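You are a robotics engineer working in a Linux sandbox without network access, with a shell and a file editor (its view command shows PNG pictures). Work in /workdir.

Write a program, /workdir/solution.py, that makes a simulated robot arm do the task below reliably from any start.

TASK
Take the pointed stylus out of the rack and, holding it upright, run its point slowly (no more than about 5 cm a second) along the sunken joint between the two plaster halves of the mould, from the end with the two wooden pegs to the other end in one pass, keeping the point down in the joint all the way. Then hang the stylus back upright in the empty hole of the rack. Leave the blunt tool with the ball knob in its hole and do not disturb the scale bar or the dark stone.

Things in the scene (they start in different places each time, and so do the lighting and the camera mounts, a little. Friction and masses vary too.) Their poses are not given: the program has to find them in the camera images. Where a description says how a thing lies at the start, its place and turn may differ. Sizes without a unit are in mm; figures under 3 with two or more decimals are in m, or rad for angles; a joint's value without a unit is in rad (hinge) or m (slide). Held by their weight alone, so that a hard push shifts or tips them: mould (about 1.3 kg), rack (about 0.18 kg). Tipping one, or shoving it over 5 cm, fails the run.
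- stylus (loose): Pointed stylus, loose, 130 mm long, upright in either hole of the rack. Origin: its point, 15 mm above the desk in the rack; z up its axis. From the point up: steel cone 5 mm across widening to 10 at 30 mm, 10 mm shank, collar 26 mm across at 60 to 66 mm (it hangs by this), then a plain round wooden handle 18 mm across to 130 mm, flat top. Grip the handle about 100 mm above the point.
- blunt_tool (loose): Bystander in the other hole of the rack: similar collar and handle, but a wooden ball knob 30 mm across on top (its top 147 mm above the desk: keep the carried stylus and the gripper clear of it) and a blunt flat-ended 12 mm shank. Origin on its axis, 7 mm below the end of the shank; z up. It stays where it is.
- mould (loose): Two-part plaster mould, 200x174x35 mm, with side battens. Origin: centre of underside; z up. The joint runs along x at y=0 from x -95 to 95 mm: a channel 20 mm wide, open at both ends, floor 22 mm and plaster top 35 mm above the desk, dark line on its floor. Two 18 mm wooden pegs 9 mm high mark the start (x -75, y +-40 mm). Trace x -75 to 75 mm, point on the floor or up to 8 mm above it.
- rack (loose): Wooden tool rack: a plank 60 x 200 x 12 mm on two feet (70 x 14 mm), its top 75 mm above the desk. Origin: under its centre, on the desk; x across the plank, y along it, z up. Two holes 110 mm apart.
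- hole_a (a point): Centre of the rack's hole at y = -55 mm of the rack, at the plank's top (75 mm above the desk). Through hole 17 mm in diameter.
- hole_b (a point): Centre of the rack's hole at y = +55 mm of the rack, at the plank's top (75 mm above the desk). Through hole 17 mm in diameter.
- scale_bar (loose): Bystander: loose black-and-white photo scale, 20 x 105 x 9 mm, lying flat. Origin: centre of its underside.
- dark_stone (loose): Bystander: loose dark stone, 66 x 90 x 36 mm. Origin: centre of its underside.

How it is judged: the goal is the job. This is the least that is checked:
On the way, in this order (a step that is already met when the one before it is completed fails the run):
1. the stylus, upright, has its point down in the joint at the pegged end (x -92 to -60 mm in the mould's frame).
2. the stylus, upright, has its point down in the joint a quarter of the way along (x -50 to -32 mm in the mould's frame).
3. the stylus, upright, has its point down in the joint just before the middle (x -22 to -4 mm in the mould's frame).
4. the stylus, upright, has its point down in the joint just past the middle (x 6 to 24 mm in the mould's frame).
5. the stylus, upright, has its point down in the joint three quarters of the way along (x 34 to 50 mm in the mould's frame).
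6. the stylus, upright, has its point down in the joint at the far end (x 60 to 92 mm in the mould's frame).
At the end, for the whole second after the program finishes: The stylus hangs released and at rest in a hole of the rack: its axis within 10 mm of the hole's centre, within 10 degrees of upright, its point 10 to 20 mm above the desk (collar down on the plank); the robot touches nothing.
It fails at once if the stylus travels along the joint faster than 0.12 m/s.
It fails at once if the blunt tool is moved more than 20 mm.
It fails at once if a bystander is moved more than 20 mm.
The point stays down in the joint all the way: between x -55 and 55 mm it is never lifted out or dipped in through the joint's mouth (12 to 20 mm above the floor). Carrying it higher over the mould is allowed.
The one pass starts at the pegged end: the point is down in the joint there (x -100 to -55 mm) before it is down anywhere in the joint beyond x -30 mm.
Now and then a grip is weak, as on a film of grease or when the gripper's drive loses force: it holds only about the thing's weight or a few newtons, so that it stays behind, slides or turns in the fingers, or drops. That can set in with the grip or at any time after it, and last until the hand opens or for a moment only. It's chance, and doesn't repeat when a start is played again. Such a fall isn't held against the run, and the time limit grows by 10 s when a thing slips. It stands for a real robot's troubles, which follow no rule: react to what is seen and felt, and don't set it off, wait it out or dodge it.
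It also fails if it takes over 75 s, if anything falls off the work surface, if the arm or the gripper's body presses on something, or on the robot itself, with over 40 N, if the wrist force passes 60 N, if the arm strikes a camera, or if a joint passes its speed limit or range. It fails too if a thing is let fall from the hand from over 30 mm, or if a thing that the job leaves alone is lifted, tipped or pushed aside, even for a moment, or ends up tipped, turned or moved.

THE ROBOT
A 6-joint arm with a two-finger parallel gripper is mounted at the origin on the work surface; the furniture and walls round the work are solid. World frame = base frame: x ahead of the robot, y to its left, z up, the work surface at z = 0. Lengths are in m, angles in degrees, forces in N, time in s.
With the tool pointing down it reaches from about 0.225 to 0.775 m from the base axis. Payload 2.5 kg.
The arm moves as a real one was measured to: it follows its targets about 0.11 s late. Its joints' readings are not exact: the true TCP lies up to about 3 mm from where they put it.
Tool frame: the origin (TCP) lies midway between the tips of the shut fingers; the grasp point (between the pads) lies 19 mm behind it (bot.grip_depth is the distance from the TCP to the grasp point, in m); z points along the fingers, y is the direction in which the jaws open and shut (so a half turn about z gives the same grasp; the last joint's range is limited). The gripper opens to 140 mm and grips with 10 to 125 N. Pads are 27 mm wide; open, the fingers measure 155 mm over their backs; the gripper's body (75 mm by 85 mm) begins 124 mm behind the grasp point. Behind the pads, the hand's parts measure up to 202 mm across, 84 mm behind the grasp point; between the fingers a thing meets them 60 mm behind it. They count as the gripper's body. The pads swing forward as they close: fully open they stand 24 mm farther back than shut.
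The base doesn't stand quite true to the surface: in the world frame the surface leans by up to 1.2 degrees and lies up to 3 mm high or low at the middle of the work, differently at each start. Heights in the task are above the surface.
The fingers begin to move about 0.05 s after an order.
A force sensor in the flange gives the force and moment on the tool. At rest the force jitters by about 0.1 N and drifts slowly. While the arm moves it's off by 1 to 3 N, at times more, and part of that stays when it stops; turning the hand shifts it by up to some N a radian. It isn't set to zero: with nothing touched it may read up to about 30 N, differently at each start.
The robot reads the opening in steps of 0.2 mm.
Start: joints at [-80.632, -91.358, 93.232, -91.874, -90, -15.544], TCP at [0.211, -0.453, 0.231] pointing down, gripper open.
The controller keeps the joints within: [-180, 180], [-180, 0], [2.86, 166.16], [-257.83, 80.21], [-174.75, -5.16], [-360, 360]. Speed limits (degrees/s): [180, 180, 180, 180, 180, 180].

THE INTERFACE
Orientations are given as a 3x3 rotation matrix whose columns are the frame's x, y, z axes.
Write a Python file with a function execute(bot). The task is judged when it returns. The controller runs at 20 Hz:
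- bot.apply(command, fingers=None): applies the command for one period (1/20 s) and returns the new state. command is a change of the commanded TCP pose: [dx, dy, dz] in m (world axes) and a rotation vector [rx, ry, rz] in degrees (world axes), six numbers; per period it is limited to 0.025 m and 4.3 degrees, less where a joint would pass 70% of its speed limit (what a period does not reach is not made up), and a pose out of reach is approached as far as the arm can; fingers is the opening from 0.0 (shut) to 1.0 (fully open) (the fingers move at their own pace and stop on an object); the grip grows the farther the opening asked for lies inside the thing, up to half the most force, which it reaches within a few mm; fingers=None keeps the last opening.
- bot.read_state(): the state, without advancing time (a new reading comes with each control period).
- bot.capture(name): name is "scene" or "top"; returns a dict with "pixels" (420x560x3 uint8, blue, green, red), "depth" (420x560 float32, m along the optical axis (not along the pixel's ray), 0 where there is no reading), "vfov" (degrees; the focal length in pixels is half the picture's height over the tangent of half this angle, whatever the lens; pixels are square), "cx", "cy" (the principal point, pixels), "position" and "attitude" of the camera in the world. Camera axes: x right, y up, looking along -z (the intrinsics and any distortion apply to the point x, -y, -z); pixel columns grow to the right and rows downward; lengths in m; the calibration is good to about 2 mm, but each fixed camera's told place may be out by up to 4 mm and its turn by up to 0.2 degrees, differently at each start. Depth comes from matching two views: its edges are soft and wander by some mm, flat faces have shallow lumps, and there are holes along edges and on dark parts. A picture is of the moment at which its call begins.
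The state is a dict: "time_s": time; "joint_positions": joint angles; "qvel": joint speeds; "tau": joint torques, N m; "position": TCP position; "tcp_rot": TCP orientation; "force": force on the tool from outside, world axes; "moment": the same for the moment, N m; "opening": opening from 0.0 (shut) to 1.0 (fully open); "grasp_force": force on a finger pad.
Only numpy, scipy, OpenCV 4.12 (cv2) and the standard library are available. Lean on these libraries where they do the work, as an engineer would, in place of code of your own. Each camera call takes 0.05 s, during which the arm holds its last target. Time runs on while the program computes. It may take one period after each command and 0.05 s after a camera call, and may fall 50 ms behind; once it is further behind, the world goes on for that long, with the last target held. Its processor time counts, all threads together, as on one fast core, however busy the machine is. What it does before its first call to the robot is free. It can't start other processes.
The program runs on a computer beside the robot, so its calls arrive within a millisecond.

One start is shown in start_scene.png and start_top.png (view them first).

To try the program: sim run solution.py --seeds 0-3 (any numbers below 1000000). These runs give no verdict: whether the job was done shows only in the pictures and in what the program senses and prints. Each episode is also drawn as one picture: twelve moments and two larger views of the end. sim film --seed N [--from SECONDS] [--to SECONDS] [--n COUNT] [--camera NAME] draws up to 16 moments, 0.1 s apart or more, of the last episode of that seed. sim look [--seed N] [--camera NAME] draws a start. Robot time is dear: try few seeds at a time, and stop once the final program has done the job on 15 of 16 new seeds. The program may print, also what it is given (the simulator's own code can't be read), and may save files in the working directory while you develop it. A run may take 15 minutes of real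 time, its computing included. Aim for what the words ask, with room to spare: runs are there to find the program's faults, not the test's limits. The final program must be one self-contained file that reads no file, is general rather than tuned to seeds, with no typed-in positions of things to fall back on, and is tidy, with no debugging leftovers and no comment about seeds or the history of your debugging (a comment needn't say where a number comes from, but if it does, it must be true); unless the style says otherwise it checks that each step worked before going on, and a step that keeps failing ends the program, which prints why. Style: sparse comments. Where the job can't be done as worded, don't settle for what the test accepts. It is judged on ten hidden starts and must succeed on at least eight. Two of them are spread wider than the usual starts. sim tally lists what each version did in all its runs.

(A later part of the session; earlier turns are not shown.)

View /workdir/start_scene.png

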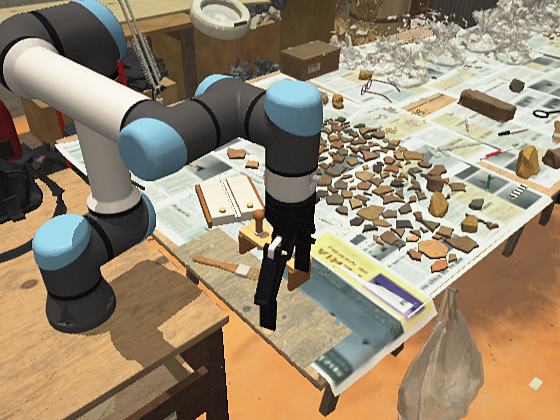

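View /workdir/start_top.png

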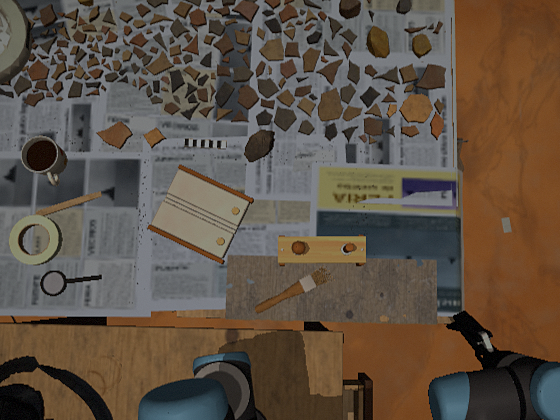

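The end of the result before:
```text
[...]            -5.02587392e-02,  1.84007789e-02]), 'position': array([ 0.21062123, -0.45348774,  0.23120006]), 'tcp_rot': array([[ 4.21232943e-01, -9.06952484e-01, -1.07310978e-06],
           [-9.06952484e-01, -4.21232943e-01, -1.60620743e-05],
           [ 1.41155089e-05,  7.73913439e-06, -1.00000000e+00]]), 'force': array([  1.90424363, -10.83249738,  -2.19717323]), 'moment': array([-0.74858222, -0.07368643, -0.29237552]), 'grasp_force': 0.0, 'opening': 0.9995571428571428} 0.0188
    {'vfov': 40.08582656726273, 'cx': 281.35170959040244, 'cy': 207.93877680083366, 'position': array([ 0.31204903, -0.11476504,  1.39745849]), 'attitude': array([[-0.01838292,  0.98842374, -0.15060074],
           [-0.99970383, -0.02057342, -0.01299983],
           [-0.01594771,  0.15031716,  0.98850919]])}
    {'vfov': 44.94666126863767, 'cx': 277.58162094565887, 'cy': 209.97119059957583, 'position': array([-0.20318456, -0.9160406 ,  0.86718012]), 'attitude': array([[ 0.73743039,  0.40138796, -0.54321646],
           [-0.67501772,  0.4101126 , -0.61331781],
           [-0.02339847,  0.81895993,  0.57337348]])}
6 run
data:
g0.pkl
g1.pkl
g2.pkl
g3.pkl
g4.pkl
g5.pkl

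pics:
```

```bash
cd /workdir; cat > v.py <<'E'
import numpy as np,cv2,pickle
def cloud(c):
    h,w=c['depth'].shape;f=h/2/np.tan(np.radians(c['vfov'])/2)
    u,v=np.meshgrid(np.arange(w),np.arange(h));d=c['depth']
    p=np.stack([(u-c['cx'])/f*d,-(v-c['cy'])/f*d,-d],-1)
    return p@c['attitude'].T+c['position']
if __name__=='__main__':
  T=[];S=[];Z=[]
  for k in range(6):
    d=pickle.load(open(f'data/g{k}.pkl','rb'))
    c=d['top'][0];T.append(c['pixels']);S.append(d['scene'][0]['pixels'])
    z=cloud(c)[...,2];zi=cv2.applyColorMap(np.clip((z+.01)/.16*255,0,255).astype('u1'),cv2.COLORMAP_TURBO);zi[c['depth']==0]=0;Z.append(zi)
  for n,A in (('T',T),('S',S),('Z',Z)):
    cv2.imwrite(f'pics/{n}.png',np.vstack([np.hstack(A[:3]),np.hstack(A[3:])]))
E
python3 v.py
```

View /workdir/pics/T.png

View /workdir/pics/Z.png

View /workdir/pics/S.png

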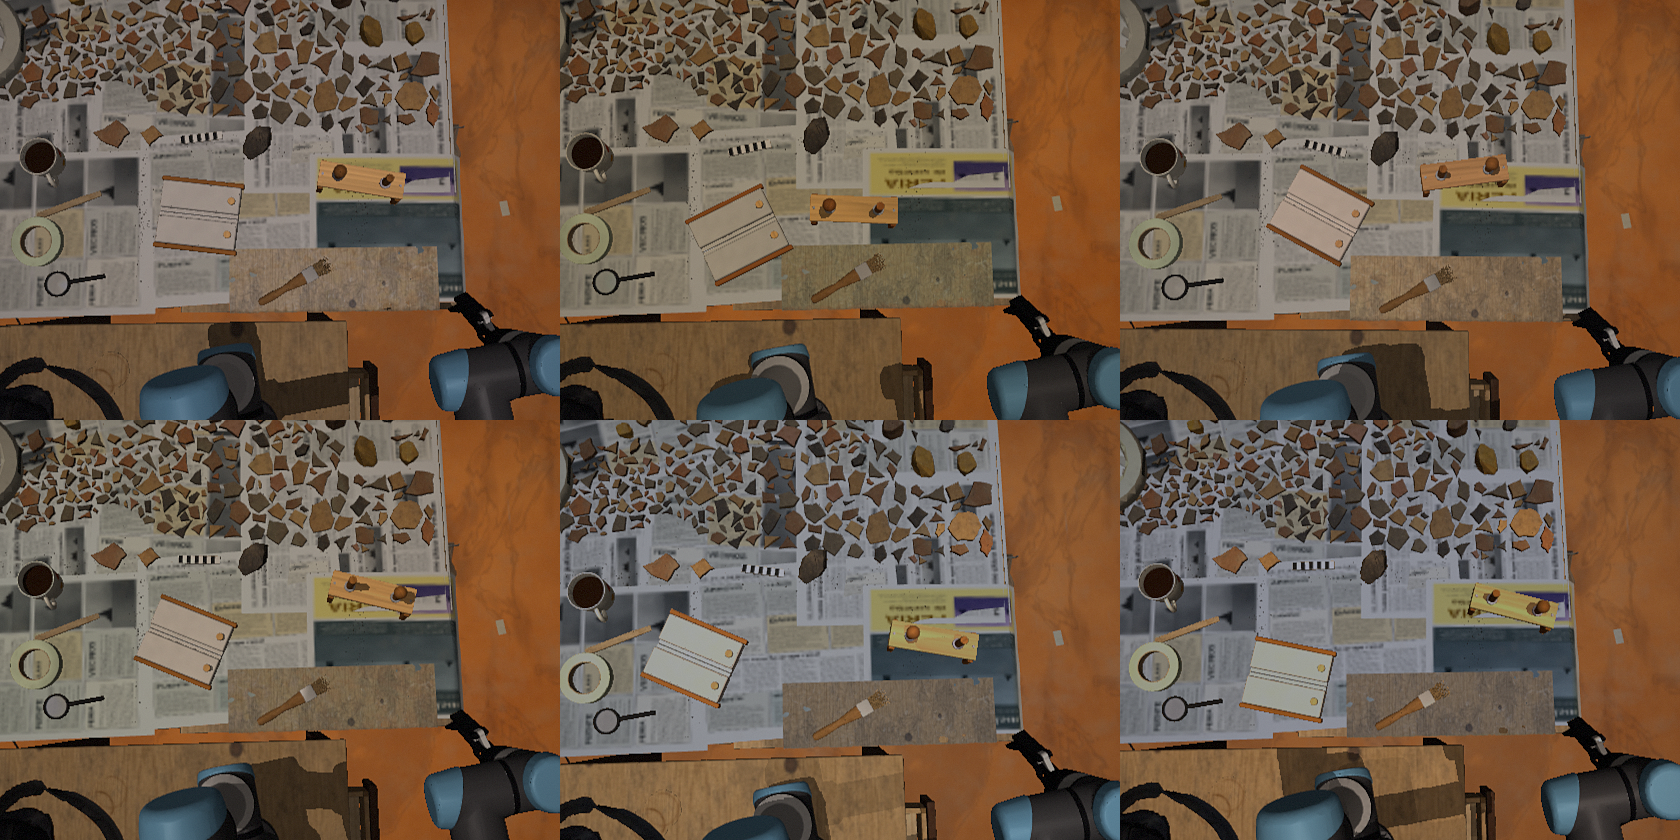

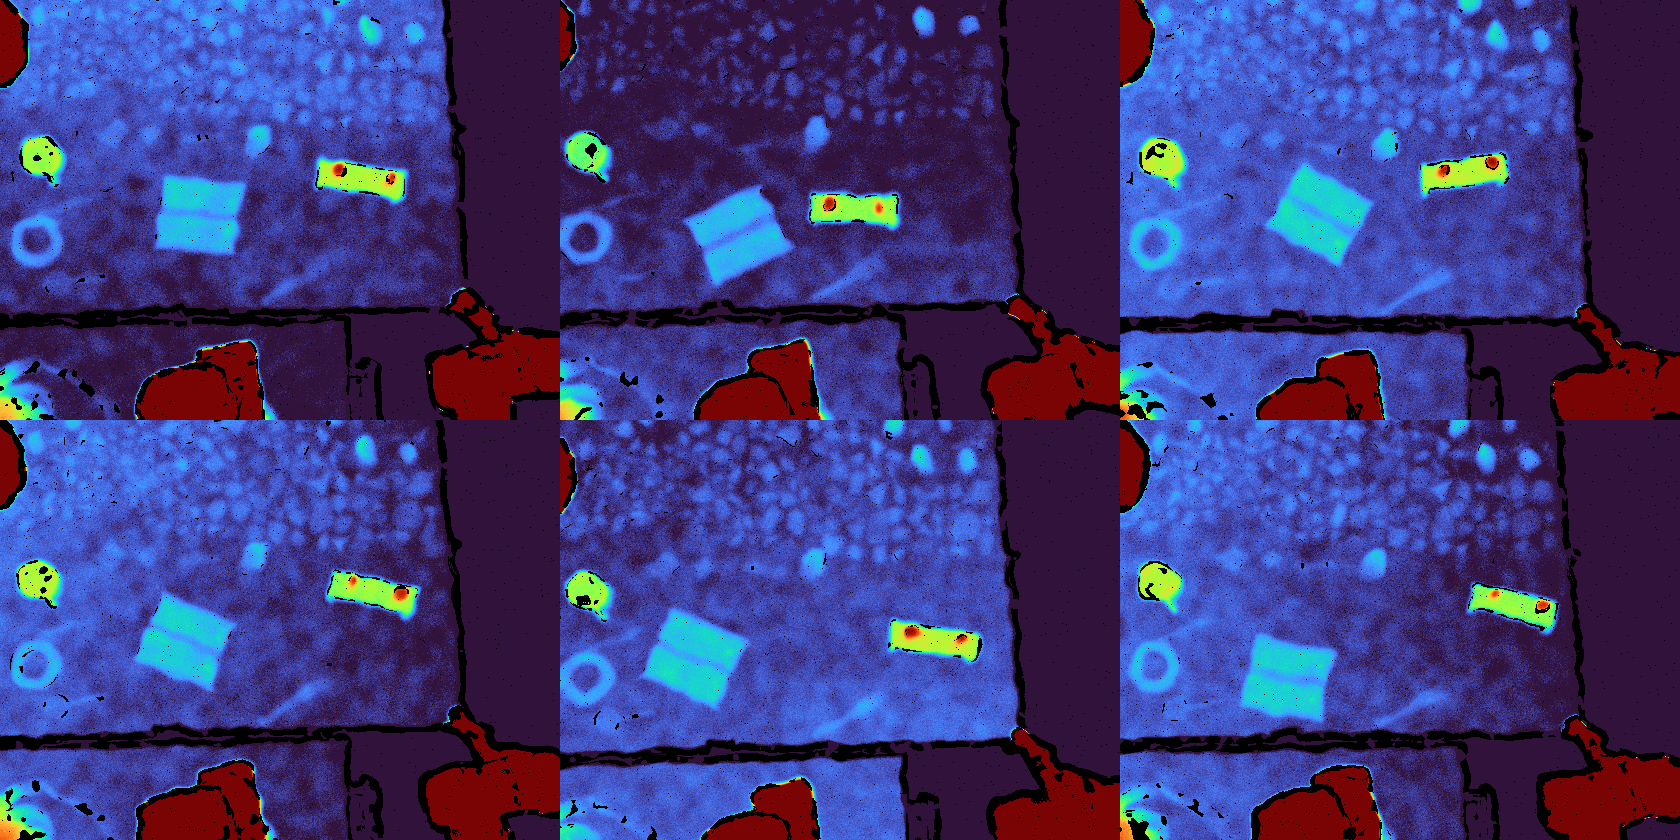

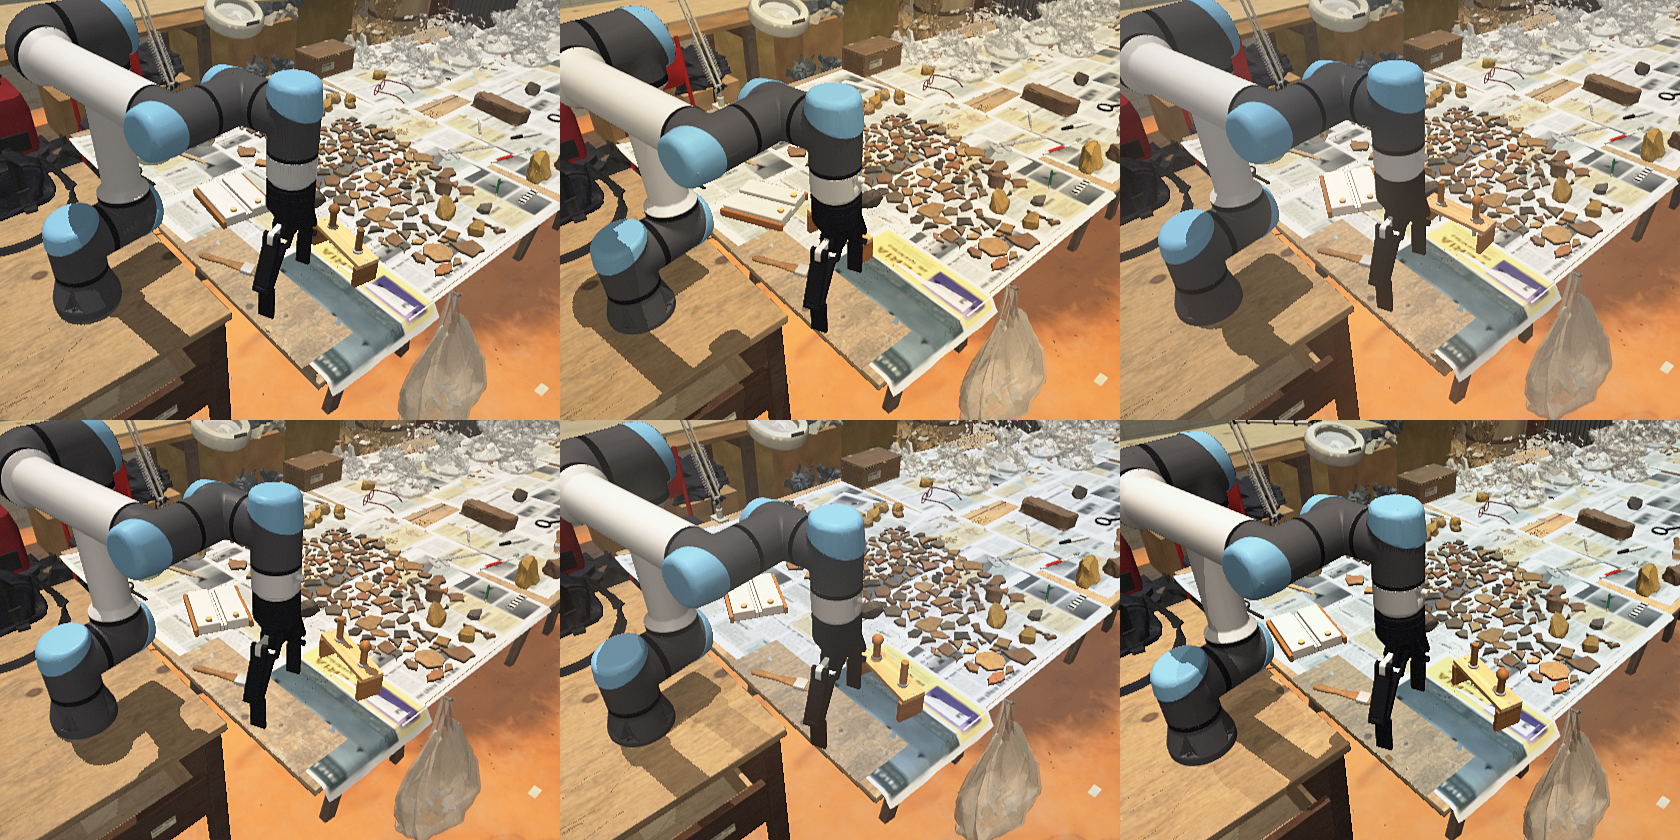

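```bash
cd /workdir; cat > v2.py <<'E'
from v import *
R=[(360,178),(295,208),(345,172),(372,172),(375,220),(393,186)]
M=[(200,215),(180,235),(200,215),(186,222),(135,238),(168,258)]
A=[];B=[]
for k in range(6):
    d=pickle.load(open(f'data/g{k}.pkl','rb'))
    im=np.mean([c['pixels'] for c in d['top']],0)
    im=np.clip(im*1.5,0,255).astype('u1')
    u,v=R[k];A.append(cv2.resize(im[v-35:v+35,u-55:u+55],None,fx=6,fy=6,interpolation=cv2.INTER_CUBIC))
    u,v=M[k];B.append(cv2.resize(im[v-55:v+55,u-55:u+55],None,fx=5,fy=5,interpolation=cv2.INTER_CUBIC))
    for n in('top','scene'):
        D=np.array([c['depth'] for c in d[n]]);ok=(D>0).all(0)&(D[0]<1.6)
        P=np.array([c['pixels'] for c in d[n]]).astype(float)
        print(k,n,'temporal depth sd',np.median(D.std(0,ddof=1)[ok]),'pix',np.median(P.std(0,ddof=1)), np.ptp([c['position'] for c in d[n]],axis=0))
    for n in('top','scene'):
        p=cloud(d[n][0]).reshape(-1,3);m=(abs(p[:,2])<.03)&(p[:,0]>.28)&(p[:,0]<.62)&(p[:,1]>-.4)&(p[:,1]<.4);p=p[m]
        w=np.ones(len(p),bool)
        for i in range(8):
            X=np.c_[p[:,:2]-[.45,0],np.ones(len(p))];c=np.linalg.lstsq(X[w],p[w,2],rcond=None)[0];r=p[:,2]-X@c;w=abs(r)<2*r[w].std()+.001
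        print('   ',n,np.degrees(c[:2]).round(2),(c[2]*1e3).round(1),r[w].std())
cv2.imwrite('pics/A.png',np.vstack([np.hstack(A[i:i+2]) for i in(0,2,4)]))
cv2.imwrite('pics/B.png',np.vstack([np.hstack(B[i:i+3]) for i in(0,3)]))
E
python3 v2.py
```

View /workdir/pics/A.png

View /workdir/pics/B.png

```text
0 top temporal depth sd 0.0029505803 pix 1.2583057392117916 [0. 0. 0.]
0 scene temporal depth sd 0.0025521277 pix 0.9574271077563381 [0. 0. 0.]
    top [ 0.72 -0.  ] -3.0 0.003691473985902391
    scene [1.16 0.15] 1.2 0.0031670553664526024
1 top temporal depth sd 0.0029279152 pix 1.2583057392117916 [0. 0. 0.]
1 scene temporal depth sd 0.0025012514 pix 0.9574271077563381 [0. 0. 0.]
    top [-1.35  0.01] -5.3 0.0035597530941222392
    scene [-1.11  0.08] 1.0 0.002802985900626328
2 top temporal depth sd 0.0029235822 pix 1.2583057392117916 [0. 0. 0.]
2 scene temporal depth sd 0.0025303923 pix 0.9574271077563381 [0. 0. 0.]
    top [-0.27  0.46] 3.1 0.0033213458988357904
    scene [-0.88  0.72] 10.5 0.0029850151106679194
3 top temporal depth sd 0.002977517 pix 1.2583057392117916 [0. 0. 0.]
3 scene temporal depth sd 0.0025425847 pix 0.9574271077563381 [0. 0. 0.]
    top [0.2  0.73] -1.2 0.0035719455080870767
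    scene [-0.39  0.96] 4.3 0.0031500812476571638
4 top temporal depth sd 0.002917749 pix 1.2583057392117916 [0. 0. 0.]
4 scene temporal depth sd 0.0025004058 pix 0.9574271077563381 [0. 0. 0.]
    top [-1.   -0.27] 3.7 0.003450542911319794
    scene [-1.08 -0.23] 10.2 0.0030260061021531934
5 top temporal depth sd 0.003018199 pix 1.2583057392117916 [0. 0. 0.]
5 scene temporal depth sd 0.002502231 pix 0.9574271077563381 [0. 0. 0.]
    top [-0.48  1.02] -0.6 0.003428034426780842
    scene [-0.47  0.86] 3.0 0.0027654913440725787
```

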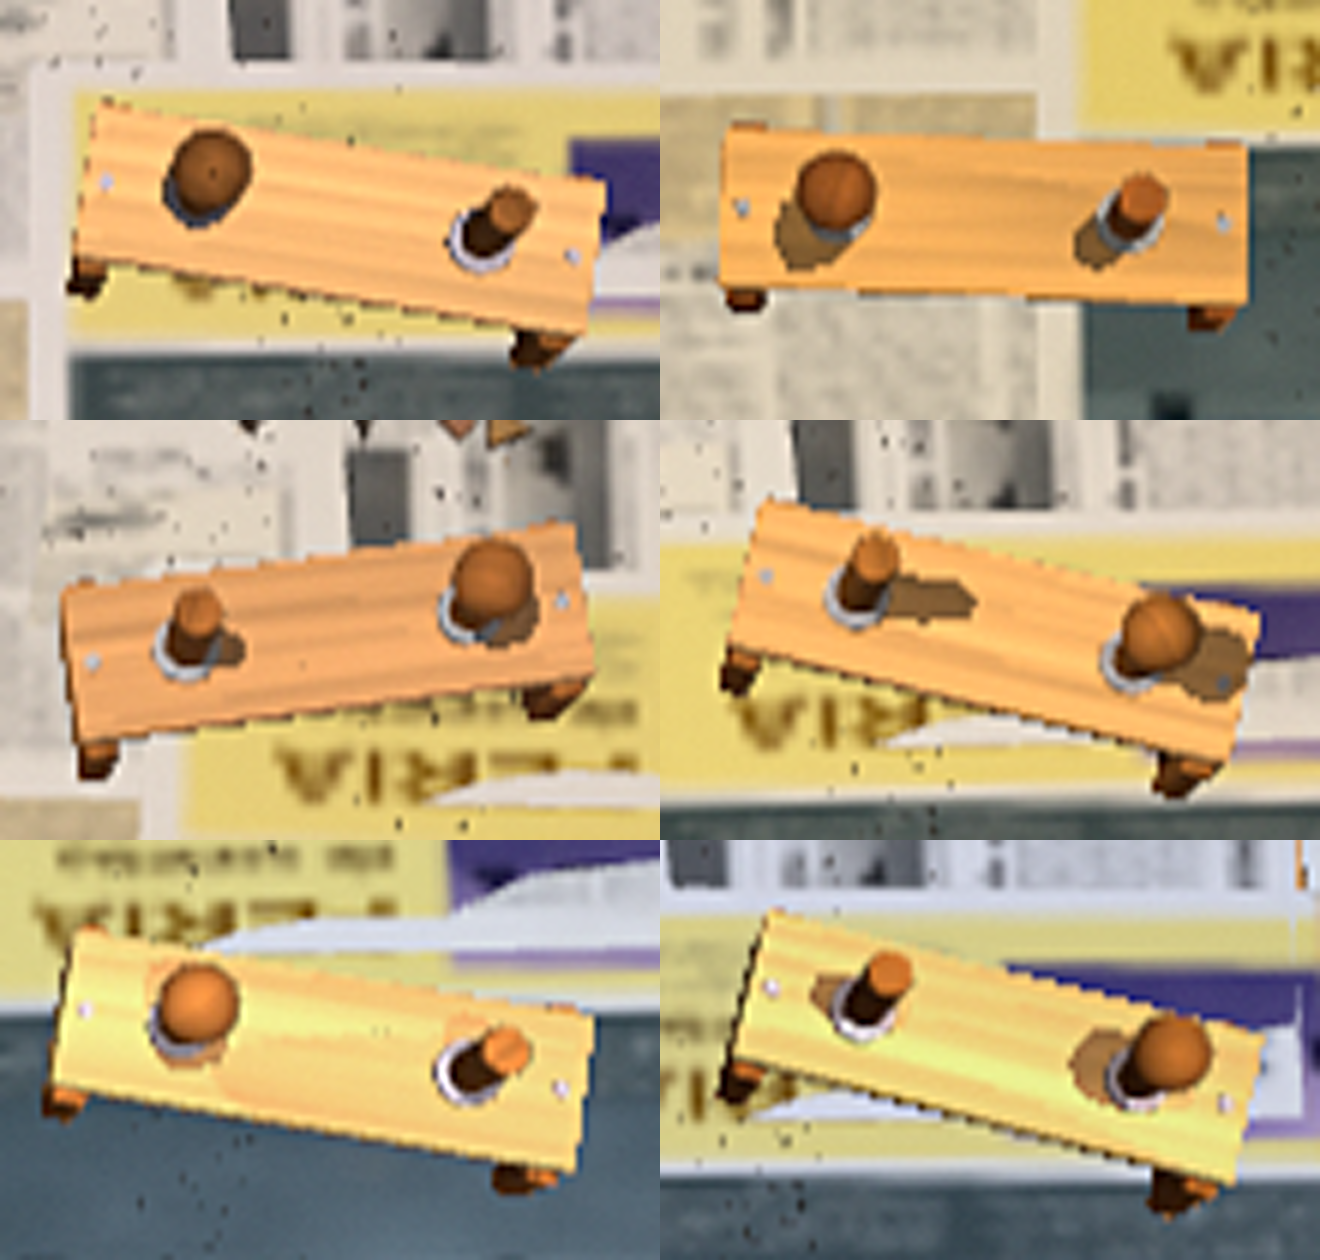

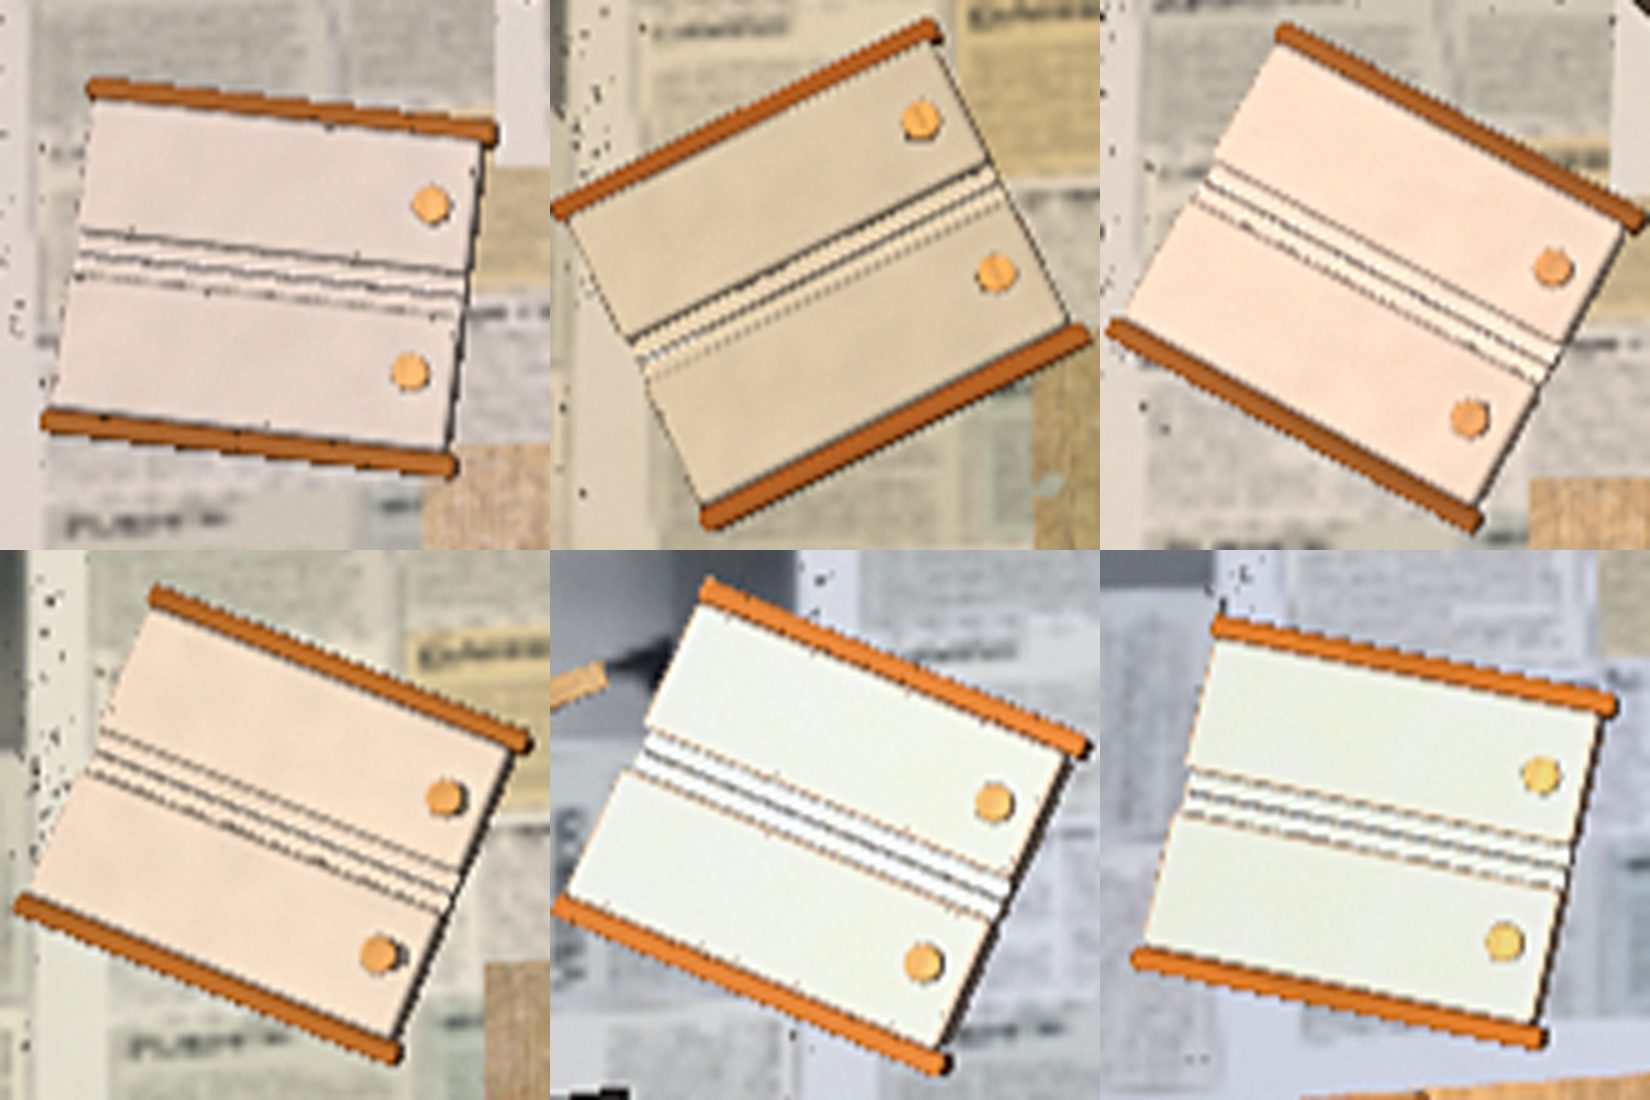

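```bash
cd /workdir; cat > p_head.py <<'E'
"""Trace the joint of a plaster mould with a stylus taken from a rack, then hang it back."""
import cv2
import numpy as np
from scipy import ndimage, optimize
from scipy.spatial.transform import Rotation

cv2.setNumThreads(1)

DT = 0.05
PLANK_TOP, HOLE_Y = 0.075, 0.055
FLOOR, PLASTER_TOP, PEG_TOP = 0.022, 0.035, 0.044
HANG, LENGTH, GRIP = 0.015, 0.130, 0.100
CELL = 0.002


class Failure(Exception):
    pass


def unit(v):
    return v / np.linalg.norm(v)


def grid(xs, ys, z):
    x, y = np.meshgrid(xs, ys, indexing="ij")
    return np.stack([x, y, np.full_like(x, z)], -1)


class Frame:
    """A right-handed frame in the world."""

    def __init__(self, origin, rot):
        self.origin, self.rot = np.asarray(origin, float), rot

    def world(self, p):
        return np.asarray(p) @ self.rot.T + self.origin

    def local(self, p):
        return (p - self.origin) @ self.rot

    def moved(self, x, y, turn):
        return Frame(self.world([x, y, 0]), self.rot @ Rotation.from_euler("z", turn).as_matrix())


class View:
    """The mean of a few pictures from one camera."""

    def __init__(self, bot, name, count):
        shots = [bot.capture(name) for _ in range(count)]
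        first = shots[0]
        self.camera = Frame(first["position"], np.asarray(first["attitude"]))
        self.cx, self.cy = first["cx"], first["cy"]
        self.focal = first["depth"].shape[0] / 2 / np.tan(np.radians(first["vfov"]) / 2)
        self.colour = sum(s["pixels"].astype(np.float32) for s in shots) / count
        seen = sum((s["depth"] > 0).astype(np.float32) for s in shots)
        self.depth = sum(s["depth"] for s in shots) / np.maximum(seen, 1)

    def cloud(self):
        v, u = np.indices(self.depth.shape)
        rays = np.stack([(u - self.cx) / self.focal, (self.cy - v) / self.focal, -np.ones(u.shape)], -1)
        return self.camera.world(rays * self.depth[..., None])

    def project(self, points):
        p = self.camera.local(points)
        return self.cx - self.focal * p[..., 0] / p[..., 2], self.cy + self.focal * p[..., 1] / p[..., 2]

    def sample(self, image, points):
        u, v = (np.atleast_2d(c).astype(np.float32) for c in self.project(points))
        return cv2.remap(image, u, v, cv2.INTER_LINEAR, borderMode=cv2.BORDER_REPLICATE)

E
cat > p_perc.py <<'E'

def find_desk(points):
    """Plane of the work surface, from the points within the arm's reach."""
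    reach = np.hypot(points[:, 0], points[:, 1])
    p = points[(np.abs(points[:, 2]) < 0.03) & (points[:, 0] > 0.25) & (reach < 0.72)][::3]
    if len(p) < 1000:
        raise Failure("the desk is not in view")
    basis = np.c_[p[:, :2], np.ones(len(p))]
    flat = np.ones(len(p), bool)
    for _ in range(8):
        a, b, c = np.linalg.lstsq(basis[flat], p[flat, 2], rcond=None)[0]
        rest = p[:, 2] - basis @ [a, b, c]
        flat = np.abs(rest) < 2 * rest[flat].std() + 0.0005
    x, z = unit(np.array([1, 0, a])), unit(np.array([-a, -b, 1]))
    return Frame([0, 0, c], np.column_stack([x, np.cross(z, x), z]))


def find_slab(points, desk, low, high, size):
    """Rough frame (x along the long side) of the raised rectangle that best matches a size."""
    corner = np.array([0.15, -0.8])
    p = points[(points[:, 2] > low) & (points[:, 2] < high)]
    cells = np.round((p[:, :2] - corner) / CELL).astype(int)
    cells = cells[((cells >= 0) & (cells < [360, 800])).all(1)]
    mask = np.zeros((360, 800), np.uint8)
    mask[cells[:, 0], cells[:, 1]] = 1
    mask = cv2.morphologyEx(mask, cv2.MORPH_CLOSE, np.ones((3, 3), np.uint8))
    return mask, corner
E
cat > p_perc.py <<'E'

def find_desk(points):
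    """Plane of the work surface, from the points within the arm's reach."""
    reach = np.hypot(points[:, 0], points[:, 1])
    p = points[(np.abs(points[:, 2]) < 0.03) & (points[:, 0] > 0.25) & (reach < 0.72)][::3]
    if len(p) < 1000:
        raise Failure("the desk is not in view")
    basis = np.c_[p[:, :2], np.ones(len(p))]
    flat = np.ones(len(p), bool)
    for _ in range(8):
        a, b, c = np.linalg.lstsq(basis[flat], p[flat, 2], rcond=None)[0]
        rest = p[:, 2] - basis @ [a, b, c]
        flat = np.abs(rest) < 2 * rest[flat].std() + 0.0005
    x, z = unit(np.array([1, 0, a])), unit(np.array([-a, -b, 1]))
    return Frame([0, 0, c], np.column_stack([x, np.cross(z, x), z]))


def find_slab(points, desk, heights, size, name):
    """Rough frame of the rectangle of the given size whose top lies between two heights."""
    cell, corner, shape = 0.004, np.array([0.1, -0.8]), (200, 400)
    p = desk.local(points)
    p = p[(p[:, 2] > heights[0]) & (p[:, 2] < heights[1])]
    cells = np.round((p[:, :2] - corner) / cell).astype(int)
    cells = cells[((cells >= 0) & (cells < shape)).all(1)]
    mask = np.zeros(shape, np.float32)
    mask[cells[:, 0], cells[:, 1]] = 1
    span = np.arange(-38, 39) * cell
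    offsets = grid(span, span, 0)
    best = (0,)
    for turn in np.radians(np.arange(0, 180, 5)):
        q = offsets @ Rotation.from_euler("z", turn).as_matrix()
        beyond = (np.abs(q[..., :2]) - np.array(size) / 2).max(-1)
        inside, rim = beyond < 0, (beyond > 0.004) & (beyond < 0.02)
        kernel = (inside / inside.sum() - rim / rim.sum()).astype(np.float32)
        _, score, _, (j, i) = cv2.minMaxLoc(cv2.filter2D(mask, -1, kernel, borderType=cv2.BORDER_CONSTANT))
        best = max(best, (score, *(corner + cell * np.array([i, j])), turn))
    if best[0] < 0.5:
        raise Failure(f"the {name} is not in view")
    return desk.moved(*best[1:])


def refine(frame, score, shift, turn):
    """The frame near the given one with the highest score."""
    simplex = np.vstack([np.zeros(3), np.diag([shift, shift, turn * 0.1])])
    best = optimize.minimize(lambda q: -score(frame.moved(q[0], q[1], q[2] * 10)), simplex[0], method="Nelder-Mead",
                             options=dict(initial_simplex=simplex, xatol=1e-4, fatol=np.inf, maxfev=150)).x
    return frame.moved(best[0], best[1], best[2] * 10)


def find_mould(view, points, desk):
    rough = find_slab(points, desk, (0.018, 0.055), (0.195, 0.172), "mould")
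    span = np.arange(-0.11, 0.11, 0.001)
    plaster = np.median(view.sample(view.colour, rough.world(grid(span[60:160], span[60:160], PLASTER_TOP))), (0, 1))
    relative = view.colour / plaster.astype(np.float32)
    wood = (relative[..., 2] - relative[..., 0]) / (relative[..., 2] + 0.05)
    labels, count = ndimage.label(view.sample(wood, rough.world(grid(span, span, PEG_TOP))) > 0.3)
    blobs = []
    for k, box in enumerate(ndimage.find_objects(labels), 1):
        blob = labels[box] == k
        if 140 < blob.sum() < 450 and max(blob.shape) < 28:
            blobs.append(span[0] + 0.001 * (np.argwhere(blob).mean(0) + [box[0].start, box[1].start]))
    pairs = [(abs(np.linalg.norm(a - b) - 0.08) + abs(np.linalg.norm(a + b) / 2 - 0.075) / 2, a, b)
             for k, a in enumerate(blobs) for b in blobs[:k]]
    misfit, a, b = min(pairs, key=lambda pair: pair[0], default=(np.inf, None, None))
    if misfit > 0.012:
        raise Failure("the mould's pegs are not in view")
    middle = (a + b) / 2
    along = unit(np.array([a[1] - b[1], b[0] - a[0]]))
    along *= -np.sign(along @ middle)
    mould = rough.moved(*(middle + 0.075 * along), np.arctan2(along[1], along[0]))

    # The pegs fix the place along the joint; its three dark lines fix the direction.
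    grey = cv2.GaussianBlur(relative.mean(-1), (0, 0), 0.7)
    xs = np.linspace(-0.085, 0.085, 80)
    lines = np.hstack([grid(xs, [0.0], FLOOR), grid(xs, [-0.0105, 0.0105], PLASTER_TOP)])
    rims = np.concatenate([grid([-0.075], [y], PEG_TOP)[0] + 0.007 * CIRCLE for y in (-0.04, 0.04)])
    return refine(mould, lambda f: 0.3 * view.sample(wood, f.world(rims)).mean()
                  - view.sample(grey, f.world(lines)).mean(), 0.001, 0.01)


def fit_plank(view, rack):
    """Fit the outline of the rack's plank to the picture."""
    face = grid(np.linspace(-0.02, 0.02, 15), np.linspace(-0.03, 0.03, 15), PLANK_TOP)
    log = np.log(view.colour + 10)
    change = log - np.median(view.sample(log, rack.world(face)), (0, 1))
    shade = change.mean(-1, keepdims=True)
    unlike = np.minimum(np.linalg.norm(change - 0.7 * shade, axis=-1) / 0.25, 1)

    def outline(margin):
        x, y = 0.03 + margin, 0.1 + margin
        return np.concatenate([grid([-x, x], np.linspace(-0.09, 0.09, 50), PLANK_TOP).reshape(-1, 3),
                               grid(np.linspace(-0.025, 0.025, 25), [-y, y], PLANK_TOP).reshape(-1, 3)])

    for blur, margin in ((1.5, 0.004), (0.6, 0.0015)):
        image, edges = cv2.GaussianBlur(unlike, (0, 0), blur), np.stack([outline(margin), outline(-margin)])

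        def contrast(frame):
            outer, inner = view.sample(image, frame.world(edges)).mean(1)
            return outer - inner

        rack = refine(rack, contrast, margin, 10 * margin)
    return rack


def find_rack(view, points, desk):
    """The rack's frame, turned so that the stylus is in the hole at +y."""
    rack = fit_plank(view, find_slab(points, desk, (0.05, 0.17), (0.06, 0.2), "rack"))
    p = rack.local(points)
    p = p[(np.abs(p[:, 0]) < 0.03) & (p[:, 2] > 0.05)]
    bulk = [np.clip(p[np.abs(p[:, 1] - y) < 0.03, 2] - PLANK_TOP - 0.02, 0, None).sum() for y in (HOLE_Y, -HOLE_Y)]
    DEBUG['bulk']=bulk
    if max(bulk) < 1.15 * min(bulk):
        raise Failure("cannot tell the stylus from the blunt tool")
    return rack if bulk[0] < bulk[1] else rack.moved(0, 0, np.pi)

E
sed -i 's/^CELL = 0.002/CIRCLE = np.array([[np.cos(a), np.sin(a), 0] for a in np.linspace(0, 2 * np.pi, 24, endpoint=False)])/' p_head.py
cat > tp.py <<'E'
import pickle,time,sys,glob
DEBUG={}
exec(open('p_head.py').read()+open('p_perc.py').read())
class B:
    def __init__(s,d): s.d=d;s.i=0
    def capture(s,n): s.i+=1;return s.d[n][s.i%len(s.d[n])]
def draw(v,items,centre,r=55,k=5):
    u0,v0=[int(x) for x in v.project(centre)];u0-=r;v0-=r
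    im=cv2.resize(np.clip(v.colour[v0:v0+2*r,u0:u0+2*r]*1.4,0,255).astype('u1'),None,fx=k,fy=k,interpolation=cv2.INTER_CUBIC)
    for P in items:
        a,b=v.project(P);pts=np.c_[(a-u0+.5)*k-.5,(b-v0+.5)*k-.5].round().astype(np.int32)
        cv2.polylines(im,[pts],True,(255,0,0),1)
    return im
if __name__=='__main__':
  A=[];M=[]
  for k in range(6):
    d=pickle.load(open(f'data/g{k}.pkl','rb'));t=time.time()
    v=View(B(d),'top',4);pts=v.cloud()[v.depth>0];desk=find_desk(pts);m=find_mould(v,pts,desk);r=find_rack(v,pts,desk)
    print(k,time.time()-t,desk.rot[:,2].round(4),m.origin.round(4),r.origin.round(4),DEBUG)
    A.append(draw(v,[r.world([[-.03,-.1,.075],[.03,-.1,.075],[.03,.1,.075],[-.03,.1,.075]]),r.world(CIRCLE*.009+[0,.055,.145]),r.world(CIRCLE*.013+[0,.055,.081]),r.world(CIRCLE*.015+[0,-.055,.132])],r.world([0,0,.075])))
    M.append(draw(v,[m.world([[-.095,0,.022],[.095,0,.022]]),m.world(CIRCLE*.009+[-.075,.04,.044]),m.world(CIRCLE*.009+[-.075,-.04,.044]),m.world([[-.095,-.075,.035],[.095,-.075,.035],[.095,.075,.035],[-.095,.075,.035]])],m.origin))
  cv2.imwrite('pics/A.png',np.vstack([np.hstack(A[i:i+3])[120:-120] for i in(0,3)]+[np.hstack(M[i:i+3]) for i in(0,3)]))
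E
python3 tp.py
```

View /workdir/pics/A.png

```text
0 0.542417049407959 [-0.0164 -0.0023  0.9999] [ 0.4972  0.1067 -0.0024] [ 0.57   -0.2785 -0.0021] {'bulk': [np.float64(1.8674845925199735), np.float64(3.8020231805793174)]}
1 0.5174202919006348 [ 2.150e-02 -7.000e-04  9.998e-01] [ 0.4409  0.1423 -0.0052] [ 0.4901 -0.1282 -0.0065] {'bulk': [np.float64(2.0409277779245865), np.float64(5.3168318921145055)]}
2 0.49515366554260254 [ 0.0032 -0.0092  1.    ] [0.5141 0.1123 0.0037] [ 6.072e-01 -2.253e-01  3.000e-04] {'bulk': [np.float64(2.6006830223874955), np.float64(4.449269907755483)]}
3 0.49226999282836914 [-0.0038 -0.0145  0.9999] [0.4885 0.1393 0.0009] [ 0.5867 -0.3086 -0.0052] {'bulk': [np.float64(5.265916421033252), np.float64(1.5529352742839073)]}
4 0.5859470367431641 [0.0153 0.0037 0.9999] [0.4764 0.244  0.0025] [ 0.4955 -0.3112  0.0043] {'bulk': [np.float64(1.7637129736051986), np.float64(5.041588537057934)]}
5 0.6450397968292236 [ 0.0041 -0.0174  0.9998] [0.4044 0.1771 0.0023] [ 0.5643 -0.3615 -0.0077] {'bulk': [np.float64(3.323450128674506), np.float64(1.6498671352280494)]}
```

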